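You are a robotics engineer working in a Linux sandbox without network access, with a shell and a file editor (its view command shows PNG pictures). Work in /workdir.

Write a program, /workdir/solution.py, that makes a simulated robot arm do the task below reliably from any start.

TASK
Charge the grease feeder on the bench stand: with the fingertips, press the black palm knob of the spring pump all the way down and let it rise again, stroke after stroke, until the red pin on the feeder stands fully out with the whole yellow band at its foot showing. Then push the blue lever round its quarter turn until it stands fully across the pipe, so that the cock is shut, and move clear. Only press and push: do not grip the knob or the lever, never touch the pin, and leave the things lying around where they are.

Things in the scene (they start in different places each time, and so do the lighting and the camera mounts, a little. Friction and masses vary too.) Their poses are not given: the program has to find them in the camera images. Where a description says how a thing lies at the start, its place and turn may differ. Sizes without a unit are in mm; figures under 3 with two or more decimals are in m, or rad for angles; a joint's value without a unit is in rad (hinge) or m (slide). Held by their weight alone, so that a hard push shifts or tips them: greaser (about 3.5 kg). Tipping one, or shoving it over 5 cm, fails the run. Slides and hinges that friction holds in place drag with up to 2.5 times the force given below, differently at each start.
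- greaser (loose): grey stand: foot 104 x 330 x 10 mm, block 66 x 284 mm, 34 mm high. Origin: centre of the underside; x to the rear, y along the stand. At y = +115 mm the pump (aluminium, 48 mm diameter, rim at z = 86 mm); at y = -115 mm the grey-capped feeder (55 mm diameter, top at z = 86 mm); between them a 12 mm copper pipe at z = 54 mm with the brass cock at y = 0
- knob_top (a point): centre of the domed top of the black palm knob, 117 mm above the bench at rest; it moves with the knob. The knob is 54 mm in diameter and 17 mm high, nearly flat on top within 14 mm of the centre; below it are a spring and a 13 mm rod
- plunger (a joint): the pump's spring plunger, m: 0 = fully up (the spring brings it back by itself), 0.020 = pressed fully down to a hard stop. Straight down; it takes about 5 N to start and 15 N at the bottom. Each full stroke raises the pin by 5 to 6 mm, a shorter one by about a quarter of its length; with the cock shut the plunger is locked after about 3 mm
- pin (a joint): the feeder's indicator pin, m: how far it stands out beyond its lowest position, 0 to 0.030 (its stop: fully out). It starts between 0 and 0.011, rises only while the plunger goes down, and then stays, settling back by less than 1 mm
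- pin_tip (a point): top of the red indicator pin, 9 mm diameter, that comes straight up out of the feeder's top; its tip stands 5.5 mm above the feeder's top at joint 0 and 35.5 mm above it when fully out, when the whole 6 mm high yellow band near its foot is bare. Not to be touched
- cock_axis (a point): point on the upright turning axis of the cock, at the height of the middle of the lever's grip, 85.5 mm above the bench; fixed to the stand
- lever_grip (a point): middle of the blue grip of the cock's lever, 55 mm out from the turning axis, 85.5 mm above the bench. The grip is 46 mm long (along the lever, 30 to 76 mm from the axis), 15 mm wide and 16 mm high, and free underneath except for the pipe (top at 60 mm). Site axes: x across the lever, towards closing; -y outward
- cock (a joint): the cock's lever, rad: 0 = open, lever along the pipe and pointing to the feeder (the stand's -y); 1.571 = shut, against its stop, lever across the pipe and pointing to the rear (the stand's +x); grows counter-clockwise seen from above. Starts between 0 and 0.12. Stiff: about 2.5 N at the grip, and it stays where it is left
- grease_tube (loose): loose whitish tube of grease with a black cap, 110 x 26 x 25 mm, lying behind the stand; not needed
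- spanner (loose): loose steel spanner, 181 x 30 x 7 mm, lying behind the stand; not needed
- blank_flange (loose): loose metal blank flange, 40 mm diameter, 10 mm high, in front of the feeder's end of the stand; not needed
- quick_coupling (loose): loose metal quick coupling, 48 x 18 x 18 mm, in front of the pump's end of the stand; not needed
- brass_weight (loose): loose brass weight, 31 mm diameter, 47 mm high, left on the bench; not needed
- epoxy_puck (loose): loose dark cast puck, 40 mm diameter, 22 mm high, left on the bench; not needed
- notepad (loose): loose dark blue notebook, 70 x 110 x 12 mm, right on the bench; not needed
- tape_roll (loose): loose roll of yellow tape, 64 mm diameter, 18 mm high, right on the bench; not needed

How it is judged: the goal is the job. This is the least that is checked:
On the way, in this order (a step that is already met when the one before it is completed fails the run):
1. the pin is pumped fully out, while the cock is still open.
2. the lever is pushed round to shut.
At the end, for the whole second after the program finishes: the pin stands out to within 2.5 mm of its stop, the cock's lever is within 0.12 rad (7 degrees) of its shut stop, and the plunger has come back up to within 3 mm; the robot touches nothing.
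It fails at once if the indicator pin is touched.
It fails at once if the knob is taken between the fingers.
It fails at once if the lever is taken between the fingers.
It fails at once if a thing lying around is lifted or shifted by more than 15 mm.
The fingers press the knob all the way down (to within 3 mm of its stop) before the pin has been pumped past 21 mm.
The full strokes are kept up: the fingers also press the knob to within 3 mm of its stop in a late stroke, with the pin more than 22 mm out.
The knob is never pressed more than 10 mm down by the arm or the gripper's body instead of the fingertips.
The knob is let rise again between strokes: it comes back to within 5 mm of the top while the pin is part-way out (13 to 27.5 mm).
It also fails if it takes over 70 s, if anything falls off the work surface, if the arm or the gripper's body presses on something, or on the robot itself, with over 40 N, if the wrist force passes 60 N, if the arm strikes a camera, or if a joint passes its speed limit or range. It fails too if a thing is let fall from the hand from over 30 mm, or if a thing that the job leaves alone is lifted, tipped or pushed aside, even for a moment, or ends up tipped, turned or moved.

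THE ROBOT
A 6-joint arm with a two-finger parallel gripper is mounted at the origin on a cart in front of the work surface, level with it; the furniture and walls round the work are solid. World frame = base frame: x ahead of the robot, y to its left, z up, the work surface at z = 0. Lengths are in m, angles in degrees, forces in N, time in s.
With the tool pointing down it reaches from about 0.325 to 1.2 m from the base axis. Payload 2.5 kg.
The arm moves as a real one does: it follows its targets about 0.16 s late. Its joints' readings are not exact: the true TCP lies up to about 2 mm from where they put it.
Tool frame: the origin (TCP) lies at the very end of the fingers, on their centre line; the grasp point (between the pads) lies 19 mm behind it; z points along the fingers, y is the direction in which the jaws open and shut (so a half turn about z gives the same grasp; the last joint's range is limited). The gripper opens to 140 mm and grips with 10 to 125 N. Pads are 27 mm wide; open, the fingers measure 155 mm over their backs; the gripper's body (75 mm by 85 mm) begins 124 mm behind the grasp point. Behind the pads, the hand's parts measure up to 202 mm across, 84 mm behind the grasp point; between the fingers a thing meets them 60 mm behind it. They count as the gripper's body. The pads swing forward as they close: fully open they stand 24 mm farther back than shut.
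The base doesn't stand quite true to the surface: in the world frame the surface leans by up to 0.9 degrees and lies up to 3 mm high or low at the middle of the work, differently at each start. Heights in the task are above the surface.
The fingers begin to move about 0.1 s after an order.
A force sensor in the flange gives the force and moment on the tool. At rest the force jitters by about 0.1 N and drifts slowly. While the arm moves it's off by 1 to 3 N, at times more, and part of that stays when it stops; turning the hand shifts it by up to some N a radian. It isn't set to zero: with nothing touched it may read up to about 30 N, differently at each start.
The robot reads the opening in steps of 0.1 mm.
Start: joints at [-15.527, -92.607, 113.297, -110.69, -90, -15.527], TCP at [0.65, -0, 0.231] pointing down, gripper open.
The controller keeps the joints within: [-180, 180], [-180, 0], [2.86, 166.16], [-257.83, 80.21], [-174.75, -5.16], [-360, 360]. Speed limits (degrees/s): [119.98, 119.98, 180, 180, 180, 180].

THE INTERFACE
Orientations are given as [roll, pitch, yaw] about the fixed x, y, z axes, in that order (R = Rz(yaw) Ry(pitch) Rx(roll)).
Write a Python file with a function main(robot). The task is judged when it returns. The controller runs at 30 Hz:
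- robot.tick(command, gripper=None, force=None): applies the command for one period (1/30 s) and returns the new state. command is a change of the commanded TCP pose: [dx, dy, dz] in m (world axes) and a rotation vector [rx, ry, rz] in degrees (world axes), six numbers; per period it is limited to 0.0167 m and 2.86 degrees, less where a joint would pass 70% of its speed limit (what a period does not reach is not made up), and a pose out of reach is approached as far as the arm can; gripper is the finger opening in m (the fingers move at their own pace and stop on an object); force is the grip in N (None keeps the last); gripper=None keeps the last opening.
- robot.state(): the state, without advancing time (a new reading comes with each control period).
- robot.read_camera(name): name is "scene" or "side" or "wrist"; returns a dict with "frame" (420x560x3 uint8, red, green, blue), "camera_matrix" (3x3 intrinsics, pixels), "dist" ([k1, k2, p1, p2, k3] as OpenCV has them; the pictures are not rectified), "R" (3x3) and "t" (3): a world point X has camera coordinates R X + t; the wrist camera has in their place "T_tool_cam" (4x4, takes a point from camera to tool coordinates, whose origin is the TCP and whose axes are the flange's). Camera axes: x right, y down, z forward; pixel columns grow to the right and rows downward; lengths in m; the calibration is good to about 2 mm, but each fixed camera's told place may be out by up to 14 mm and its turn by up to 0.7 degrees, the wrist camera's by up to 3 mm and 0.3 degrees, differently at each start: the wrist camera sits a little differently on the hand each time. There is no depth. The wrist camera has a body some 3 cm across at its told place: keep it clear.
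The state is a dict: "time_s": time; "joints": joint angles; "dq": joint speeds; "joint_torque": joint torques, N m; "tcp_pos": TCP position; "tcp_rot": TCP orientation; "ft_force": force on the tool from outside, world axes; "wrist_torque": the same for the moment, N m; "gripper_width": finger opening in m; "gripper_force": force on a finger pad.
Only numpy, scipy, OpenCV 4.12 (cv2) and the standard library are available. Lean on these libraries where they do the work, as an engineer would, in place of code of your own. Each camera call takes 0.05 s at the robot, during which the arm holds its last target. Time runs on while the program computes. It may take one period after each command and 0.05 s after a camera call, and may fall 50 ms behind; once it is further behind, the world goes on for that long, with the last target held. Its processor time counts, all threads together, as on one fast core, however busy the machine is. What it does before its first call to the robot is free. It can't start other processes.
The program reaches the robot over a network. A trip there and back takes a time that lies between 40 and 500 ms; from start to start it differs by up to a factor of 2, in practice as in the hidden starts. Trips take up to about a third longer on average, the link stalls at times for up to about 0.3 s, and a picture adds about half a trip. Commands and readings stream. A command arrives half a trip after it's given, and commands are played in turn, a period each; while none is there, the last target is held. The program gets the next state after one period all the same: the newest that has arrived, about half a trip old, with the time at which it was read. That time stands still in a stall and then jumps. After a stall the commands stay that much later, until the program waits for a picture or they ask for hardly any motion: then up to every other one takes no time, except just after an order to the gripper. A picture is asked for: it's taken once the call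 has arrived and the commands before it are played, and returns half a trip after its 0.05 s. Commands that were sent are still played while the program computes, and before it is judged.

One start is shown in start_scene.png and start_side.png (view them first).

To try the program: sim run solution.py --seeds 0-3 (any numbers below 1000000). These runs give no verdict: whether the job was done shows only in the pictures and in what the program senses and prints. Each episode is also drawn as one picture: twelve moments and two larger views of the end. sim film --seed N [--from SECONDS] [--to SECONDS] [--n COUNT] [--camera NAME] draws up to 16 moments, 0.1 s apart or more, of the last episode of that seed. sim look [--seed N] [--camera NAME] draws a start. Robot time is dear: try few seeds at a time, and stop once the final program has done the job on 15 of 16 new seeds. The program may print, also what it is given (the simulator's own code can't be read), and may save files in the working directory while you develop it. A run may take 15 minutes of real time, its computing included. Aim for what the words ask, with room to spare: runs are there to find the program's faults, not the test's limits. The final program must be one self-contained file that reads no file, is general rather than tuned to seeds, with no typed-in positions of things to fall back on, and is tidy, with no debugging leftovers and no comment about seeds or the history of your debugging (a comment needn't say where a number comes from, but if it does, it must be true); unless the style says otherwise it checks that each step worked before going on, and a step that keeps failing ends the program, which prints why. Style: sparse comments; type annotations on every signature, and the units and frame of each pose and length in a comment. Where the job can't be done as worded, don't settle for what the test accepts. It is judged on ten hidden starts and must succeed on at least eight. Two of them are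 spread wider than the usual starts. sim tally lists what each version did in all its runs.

View /workdir/start_scene.png

View /workdir/start_side.png

```bash
cd /workdir; ls -la; sim --help; sim run --help; sim look --help; sim film --help; nproc; python3 -V
```

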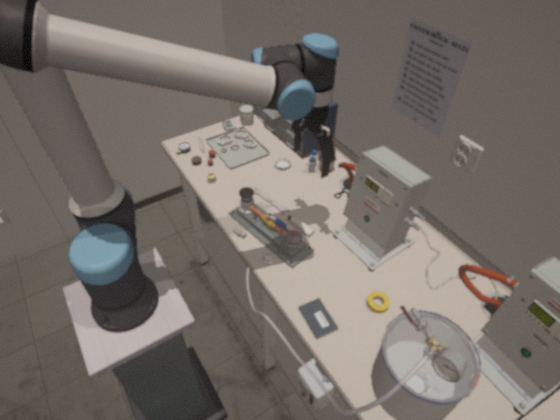

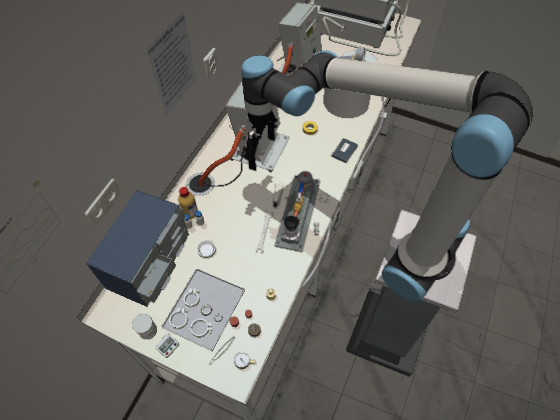

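```text
total 632
drwxr-xr-x  3 agent agent   4096 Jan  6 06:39 .
drwxr-xr-x 23 root  root    4096 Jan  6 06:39 ..
drwxr-xr-x  2 agent agent   4096 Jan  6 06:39 pics
-rw-r--r--  1 agent agent 345432 Jan  1  1970 start_scene.png
-rw-r--r--  1 agent agent 284622 Jan  1  1970 start_side.png
usage: sim [-h] {run,look,film,tally} ...

positional arguments:
  {run,look,film,tally}

options:
  -h, --help            show this help message and exit
usage: sim run [-h] [--seeds SEEDS] [--film] program

positional arguments:
  program

options:
  -h, --help     show this help message and exit
  --seeds SEEDS
  --film
usage: sim look [-h] [--seed SEED] [--camera CAMERA]

options:
  -h, --help       show this help message and exit
  --seed SEED
  --camera CAMERA
usage: sim film [-h] [--seed SEED] [--from START] [--to STOP] [--n N]
                [--camera CAMERA]

options:
  -h, --help       show this help message and exit
  --seed SEED
  --from START
  --to STOP
  --n N
  --camera CAMERA
4
Python 3.13.15
```

```bash
cd /workdir; sim look --seed 0 --camera wrist; sim look --seed 1; ls pics; python3 -c "import matplotlib; print('mpl')"; python3 -c "import scipy,cv2; print(scipy.__version__,cv2.__version__)"
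```

```text
picture: /workdir/pics/look_1.png
picture: /workdir/pics/look_2.png
look_1.png
look_2.png
1.16.1 4.12.0
Traceback (most recent call last):
  File "<string>", line 1, in <module>
    import matplotlib; print('mpl')
    ^^^^^^^^^^^^^^^^^
ModuleNotFoundError: No module named 'matplotlib'
```

View /workdir/pics/look_1.png

View /workdir/pics/look_2.png

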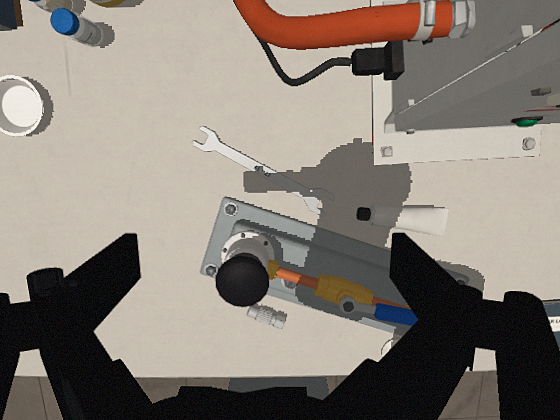

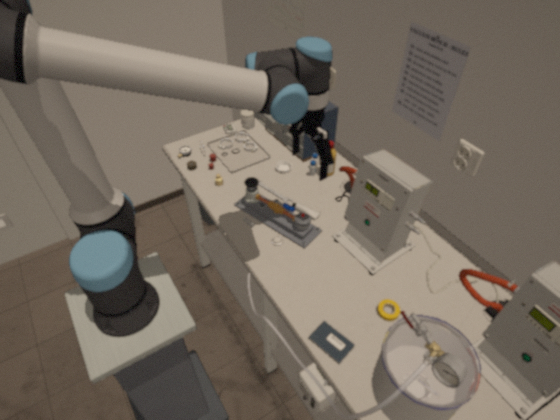

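```bash
cd /workdir; mkdir -p data; cat > explore.py <<'E'
import numpy as np, cv2, pickle, time
from scipy.spatial.transform import Rotation as Rot
def main(robot):
    s=robot.state(); print(s)
    rec=[]
    def snap(n):
        c=robot.read_camera(n); st=robot.state(); rec.append((n,c,st)); return c
    for n in ('scene','side','wrist'):
        c=snap(n); print(n,{k:v for k,v in c.items() if k!='frame'}, robot.state()['time_s'])
    p=np.array(s['tcp_pos'],float)
    def go(q,T=1.2,g=0.0):
        nonlocal p
        n=int(T*30); u=np.linspace(0,1,n+1); u=u*u*(3-2*u)
        for d in np.diff(u): robot.tick(list((q-p)*d)+[0,0,0],gripper=g)
        p=q
        for i in range(15): st=robot.tick([0]*6)
        print(st['time_s'],st['tcp_pos'],st['ft_force'],st['gripper_width'])
    for q in ([.55,0,.30],[.45,0,.30],[.45,0,.2],[.45,.1,.18],[.45,-.1,.18]):
        go(np.array(q)); snap('wrist')
    snap('side'); snap('scene')
    pickle.dump(rec,open('/workdir/data/e_%d.pkl'%(rec[0][1]['frame'].sum()%100000),'wb'))
E
sim run explore.py --seeds 0-1; ls data pics
```

```text
seed 0: ran (10.97 s)
  peaks (forces smoothed over 0.04 s; joint_speed as a share of its limit): {'wrist_N': 1.03, 'joint_speed': 0.26}
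  printed:
    {'time_s': 0.0, 'joints': array([ -15.52745282,  -92.60732263,  113.29725412, -110.68960585,
            -90.00020646,  -15.52794881]), 'dq': array([ 0.01561191, -0.01218887, -0.0834695 ,  0.00139519, -0.1117083 ,
            0.01550112]), 'joint_torque': array([-3.55146490e-01, -3.96136428e+01, -4.47414488e+01, -4.34332168e+00,
           -3.21410341e-02,  2.51857272e-02]), 'tcp_pos': array([ 6.50007635e-01, -8.69982971e-06,  2.31208449e-01]), 'tcp_rot': array([1.79999888e+02, 3.69031032e-04, 4.95997190e-04]), 'ft_force': array([  7.26074212,  13.4124822 , -22.43128998]), 'wrist_torque': array([ 0.2512476 , -0.18476317, -0.02835123]), 'gripper_force': 0.0, 'gripper_width': 0.140046}
    scene {'camera_matrix': array([[400.97771343,   0.        , 279.31872513],
           [  0.        , 400.97771343, 205.45857437],
           [  0.        ,   0.        ,   1.        ]]), 'dist': array([-0.01829893,  0.        ,  0.        ,  0.        ,  0.        ]), 'R': array([[ 0.83862189, -0.54359953, -0.03482626],
           [-0.40011049, -0.5713508 , -0.71656811],
           [ 0.36962808,  0.61486406, -0.69664716]]), 't': array([-0.43015139,  0.29456634,  1.21663446])} 0.0917
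    side {'camera_matrix': array([[471.77124201,   0.        , 289.04183063],
           [  0.        , 471.77124201, 202.14976207],
           [  0.        ,   0.        ,   1.        ]]), 'dist': array([-0.1574515,  0.       ,  0.       ,  0.       ,  0.       ]), 'R': array([[-0.91265466, -0.4086719 , -0.00698202],
           [-0.32993524,  0.74668612, -0.57758339],
           [ 0.24125548, -0.52483056, -0.81630183]]), 't': array([0.49249589, 0.20867611, 1.65969527])} 0.2083
    wrist {'camera_matrix': array([[379.15134824,   0.        , 282.78461531],
           [  0.        , 379.15134824, 203.36225735],
           [  0.        ,   0.        ,   1.        ]]), 'dist': array([-0.04849472,  0.        ,  0.        ,  0.        ,  0.        ]), 'T_tool_cam': array([[-4.03960750e-04, -9.76385431e-01, -2.16035476e-01,
             7.11079154e-02],
           [ 9.99999336e-01, -6.27621732e-04,  9.66694166e-04,
             1.00583332e-02],
           [-1.07945466e-03, -2.16034942e-01,  9.76385036e-01,
            -2.24074212e-01],
           [ 0.00000000e+00,  0.00000000e+00,  0.00000000e+00,
             1.00000000e+00]])} 0.3167
    2.0167 [5.50033933e-01 2.07518882e-06 2.99996143e-01] [  7.86180712  14.12954916 -23.32916641] 0.0
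    3.8333 [ 4.50035453e-01 -2.25059011e-06  3.00009583e-01] [  6.59774972  13.60999309 -23.07445488] 0.0
    5.65 [ 4.50000941e-01 -6.56166436e-07  2.00022546e-01] [  6.72572027  13.68037047 -22.41442825] 0.0
    7.4667 [0.4500068  0.09997783 0.18001021] [  7.33297129  13.16956029 -22.87054045] 0.0
    9.2833 [ 0.45000421 -0.09995316  0.17999848] [  6.38453782  13.43289559 -22.39082559] 0.0
seed 1: ran (10.99 s)
  peaks (forces smoothed over 0.04 s; joint_speed as a share of its limit): {'wrist_N': 1.03, 'joint_speed': 0.26}
  printed:
    {'time_s': 0.0, 'joints': array([ -15.5270964 ,  -92.6069903 ,  113.29672917, -110.68996967,
            -90.00011069,  -15.52697689]), 'dq': array([ 0.00292801,  0.01350039, -0.03102569,  0.00386496,  0.05186362,
            0.03490368]), 'joint_torque': array([ -0.16887151, -38.95410734, -44.87008043,  -4.35536434,
             0.06613629,   0.05872248]), 'tcp_pos': array([ 6.50015244e-01, -6.14537238e-06,  2.31211572e-01]), 'tcp_rot': array([ 1.79999832e+02, -1.92743611e-04, -1.19515999e-04]), 'ft_force': array([  1.84741616, -13.1734228 ,  -5.79465075]), 'wrist_torque': array([-0.03071642,  0.08823792, -0.19849606]), 'gripper_force': 0.0, 'gripper_width': 0.140046}
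    scene {'camera_matrix': array([[400.97771343,   0.        , 279.31872513],
           [  0.        , 400.97771343, 205.45857437],
           [  0.        ,   0.        ,   1.        ]]), 'dist': array([-0.01829893,  0.        ,  0.        ,  0.        ,  0.        ]), 'R': array([[ 0.84434286, -0.53563811, -0.01330216],
           [-0.38424783, -0.58802609, -0.71174358],
           [ 0.37341497,  0.60606694, -0.70231341]]), 't': array([-0.45730131,  0.30992712,  1.18892606])} 0.1
    side {'camera_matrix': array([[471.77124201,   0.        , 289.04183063],
           [  0.        , 471.77124201, 202.14976207],
           [  0.        ,   0.        ,   1.        ]]), 'dist': array([-0.1574515,  0.       ,  0.       ,  0.       ,  0.       ]), 'R': array([[-0.92088192, -0.3896797 ,  0.01123476],
           [-0.32393995,  0.74885838, -0.57816436],
           [ 0.21688567, -0.5360605 , -0.81584297]]), 't': array([0.48896479, 0.21566835, 1.68858093])} 0.225
    wrist {'camera_matrix': array([[379.15134824,   0.        , 282.78461531],
           [  0.        , 379.15134824, 203.36225735],
           [  0.        ,   0.        ,   1.        ]]), 'dist': array([-0.04849472,  0.        ,  0.        ,  0.        ,  0.        ]), 'T_tool_cam': array([[-4.03960750e-04, -9.76385431e-01, -2.16035476e-01,
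             7.11077505e-02],
           [ 9.99999336e-01, -6.27621732e-04,  9.66694166e-04,
             1.00590444e-02],
           [-1.07945466e-03, -2.16034942e-01,  9.76385036e-01,
            -2.24077043e-01],
           [ 0.00000000e+00,  0.00000000e+00,  0.00000000e+00,
             1.00000000e+00]])} 0.3333
    2.0333 [ 5.50028761e-01 -2.51587400e-06  2.99990688e-01] [  2.17772195 -12.87344394  -5.74265821] 0.0
    3.8583 [ 4.50020709e-01 -2.65222130e-06  3.00002427e-01] [  2.97930033 -11.76416258  -6.68785188] 0.0
    5.6667 [ 4.49991923e-01 -3.74544238e-06  2.00025153e-01] [  1.5047084  -12.99421721  -4.93075578] 0.0
    7.4917 [0.44998658 0.0999817  0.17999859] [  1.43412326 -13.40290926  -5.7133197 ] 0.0
    9.3167 [ 0.44999902 -0.0999604   0.1800005 ] [  2.15872062 -12.49449394  -5.72682463] 0.0
seed 0 drawn, picture: /workdir/pics/film_2_0.png
seed 1 drawn, picture: /workdir/pics/film_2_1.png
2 run
data:
e_10089.pkl
e_11749.pkl

pics:
film_2_0.png
film_2_1.png
look_1.png
look_2.png
```

```bash
cd /workdir; cat > sheet.py <<'E'
import sys,pickle,cv2,numpy as np
rec=pickle.load(open(sys.argv[1],'rb'))
ims=[c['frame'][...,::-1] for n,c,s in rec if n=='wrist']
while len(ims)%3: ims.append(ims[0]*0)
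cv2.imwrite(sys.argv[2],np.vstack([np.hstack(ims[i:i+3]) for i in range(0,len(ims),3)]))
E
python3 sheet.py data/e_10089.pkl a.png; python3 sheet.py data/e_11749.pkl b.png
```

View /workdir/a.png

View /workdir/b.png

View /workdir/pics/film_2_0.png

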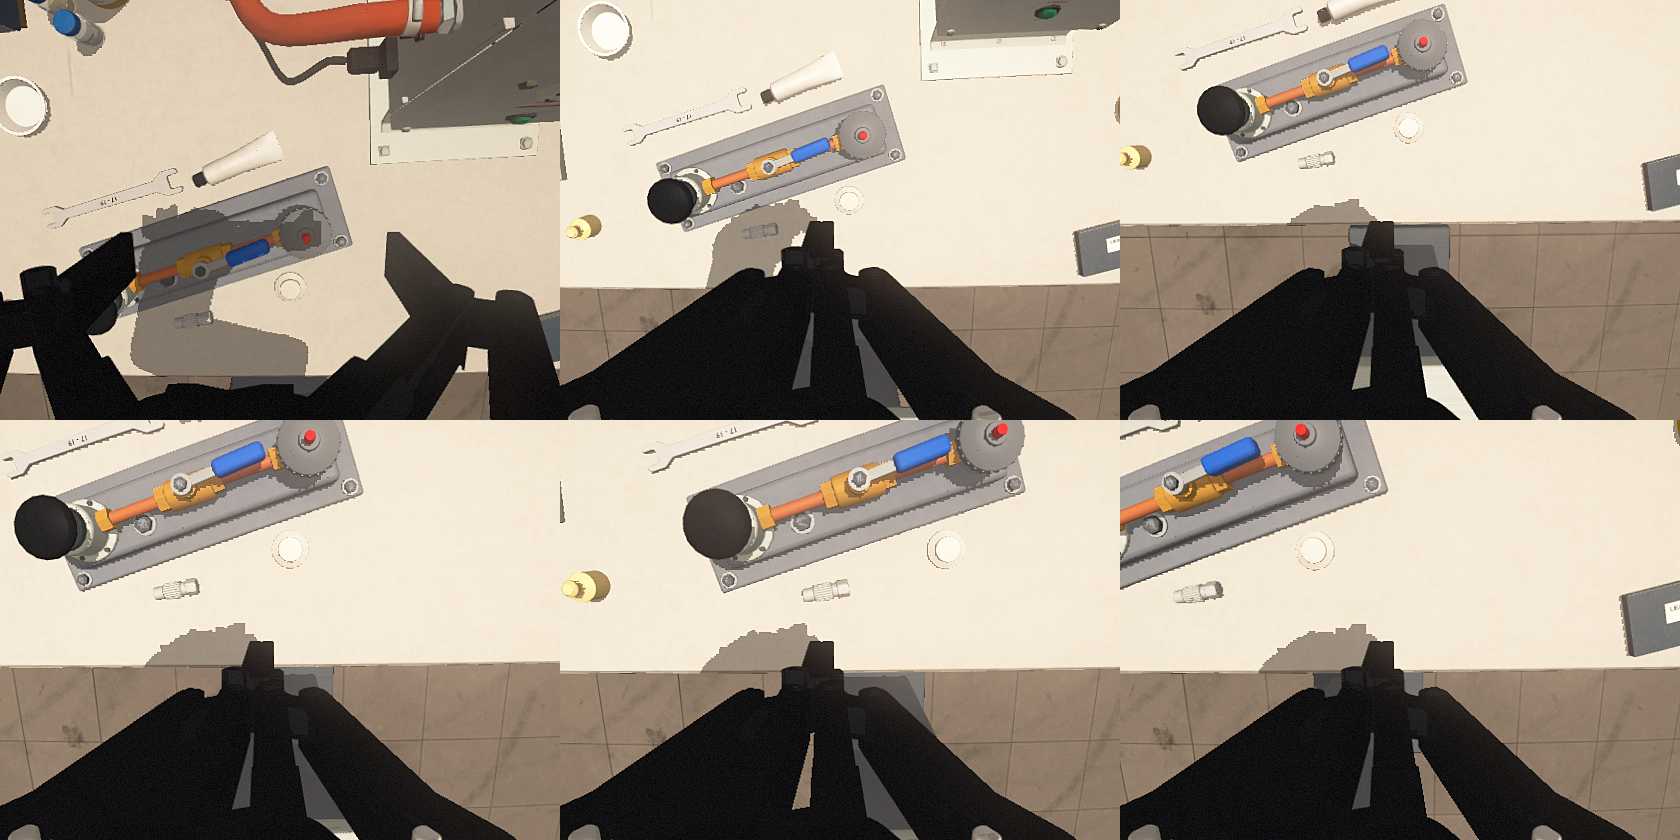

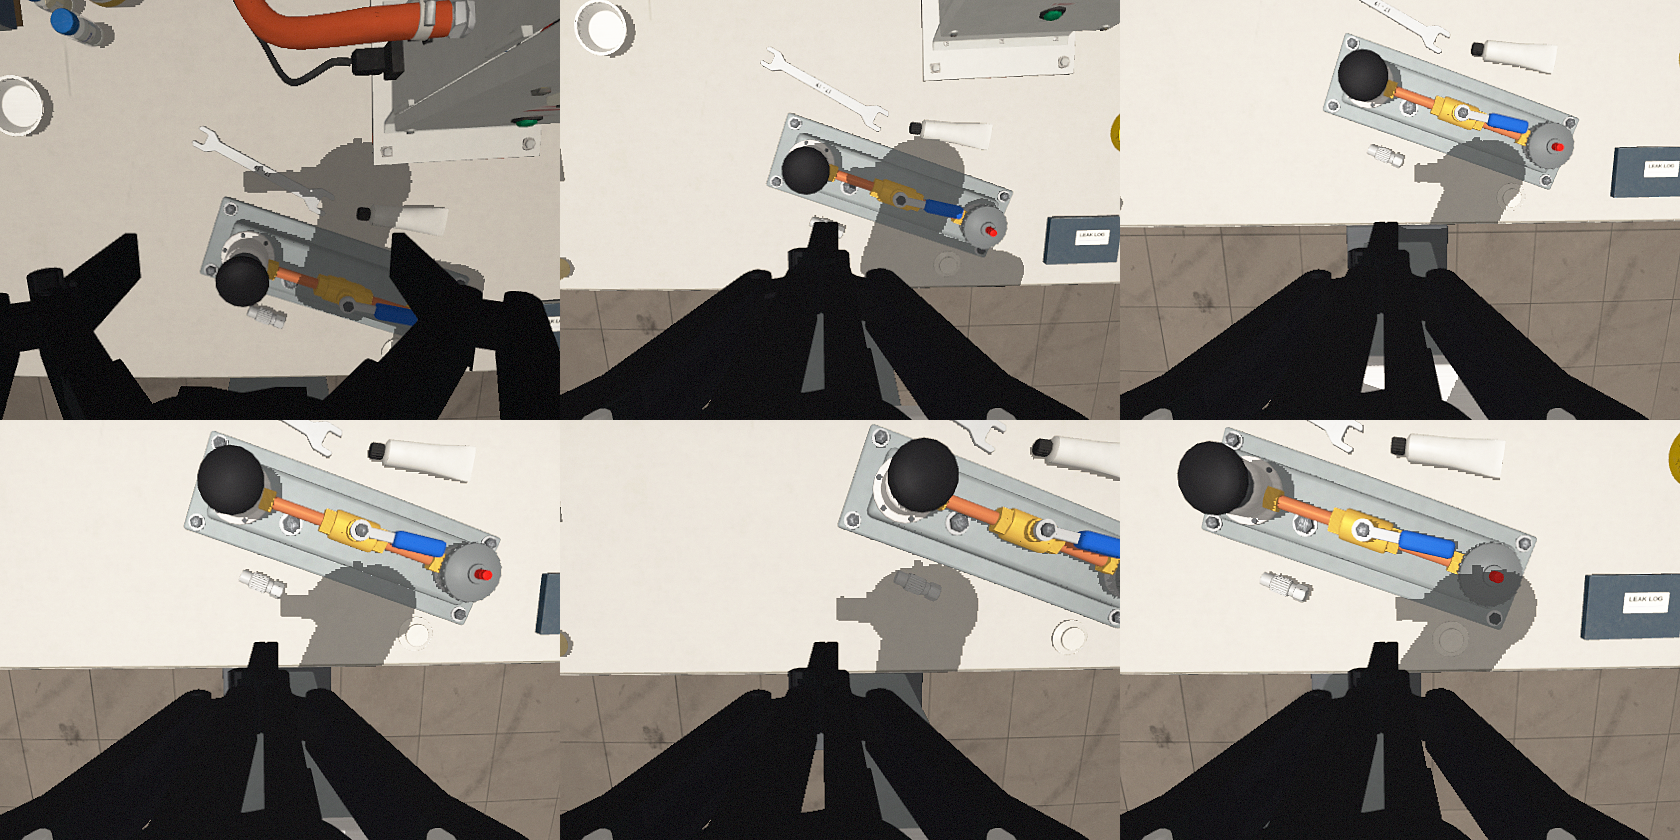

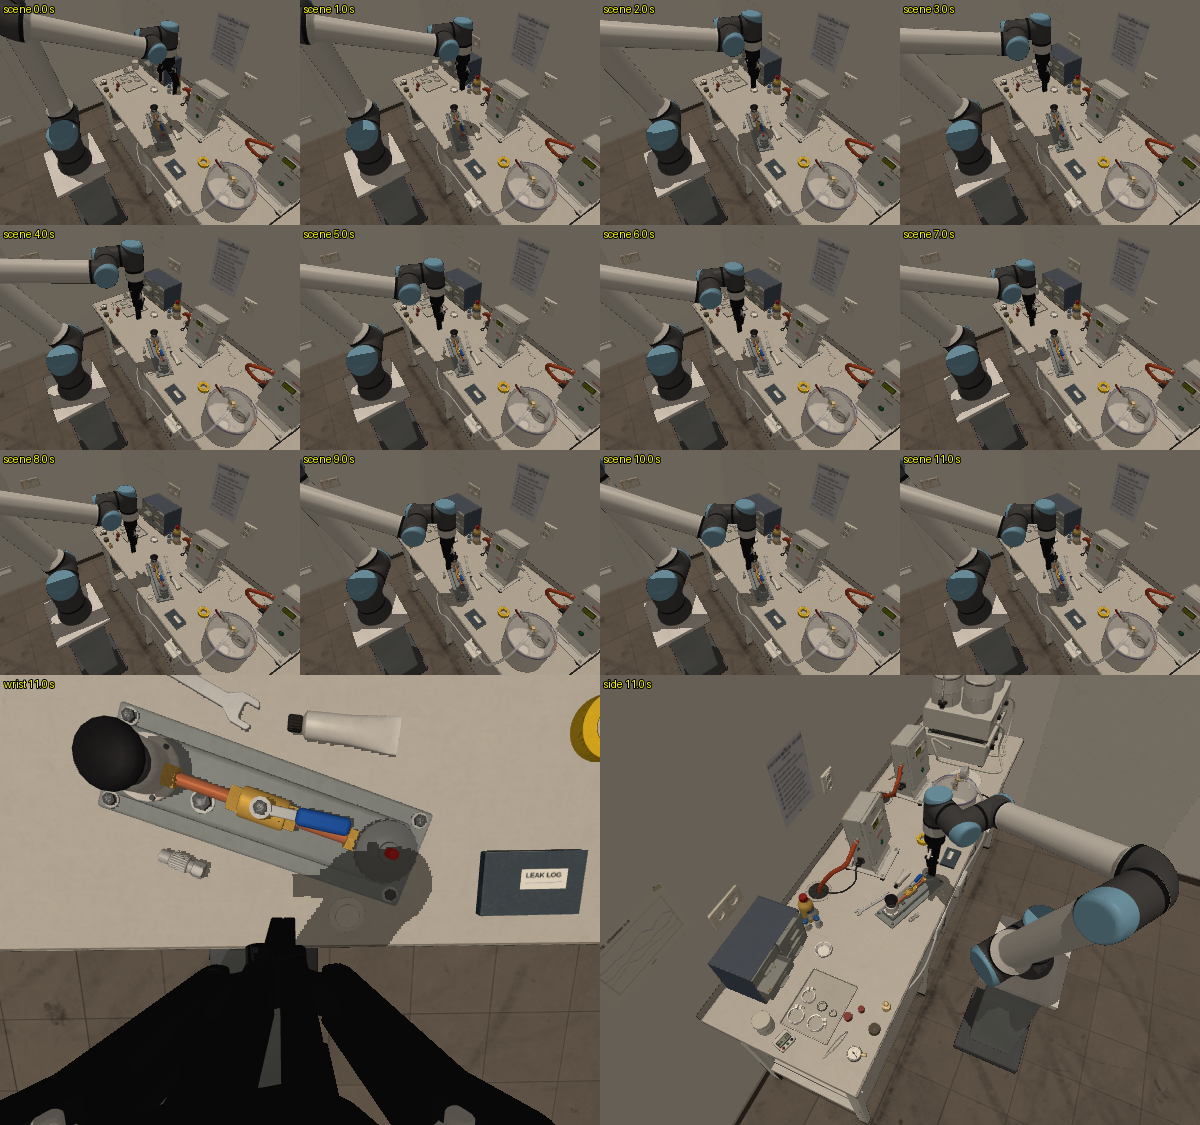

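```bash
cd /workdir; for s in 2 3 4 5 6 7 8 9 10 11 12 13 14 15 16 17; do sim look --seed $s --camera wrist; done >/dev/null; python3 -c "
import cv2,numpy as np
ims=[cv2.resize(cv2.imread(f'pics/look_{i}.png'),(448,336),interpolation=cv2.INTER_AREA) for i in range(3,19)]
cv2.imwrite('a.png',np.vstack([np.hstack(ims[i:i+4]) for i in range(0,16,4)]))
import pickle
a=pickle.load(open('data/e_10089.pkl','rb'));b=pickle.load(open('data/e_11749.pkl','rb'))
c=[a[6][1]['frame'][:200,:380],b[7][1]['frame'][:200,180:]]
cv2.imwrite('b.png',cv2.resize(np.vstack(c)[...,::-1],None,fx=3.5,fy=3.5,interpolation=cv2.INTER_CUBIC))
"; ls pics
```

View /workdir/a.png

View /workdir/b.png

```text
film_2_0.png
film_2_1.png
look_1.png
look_10.png
look_11.png
look_12.png
look_13.png
look_14.png
look_15.png
look_16.png
look_17.png
look_18.png
look_2.png
look_3.png
look_4.png
look_5.png
look_6.png
look_7.png
look_8.png
look_9.png
```

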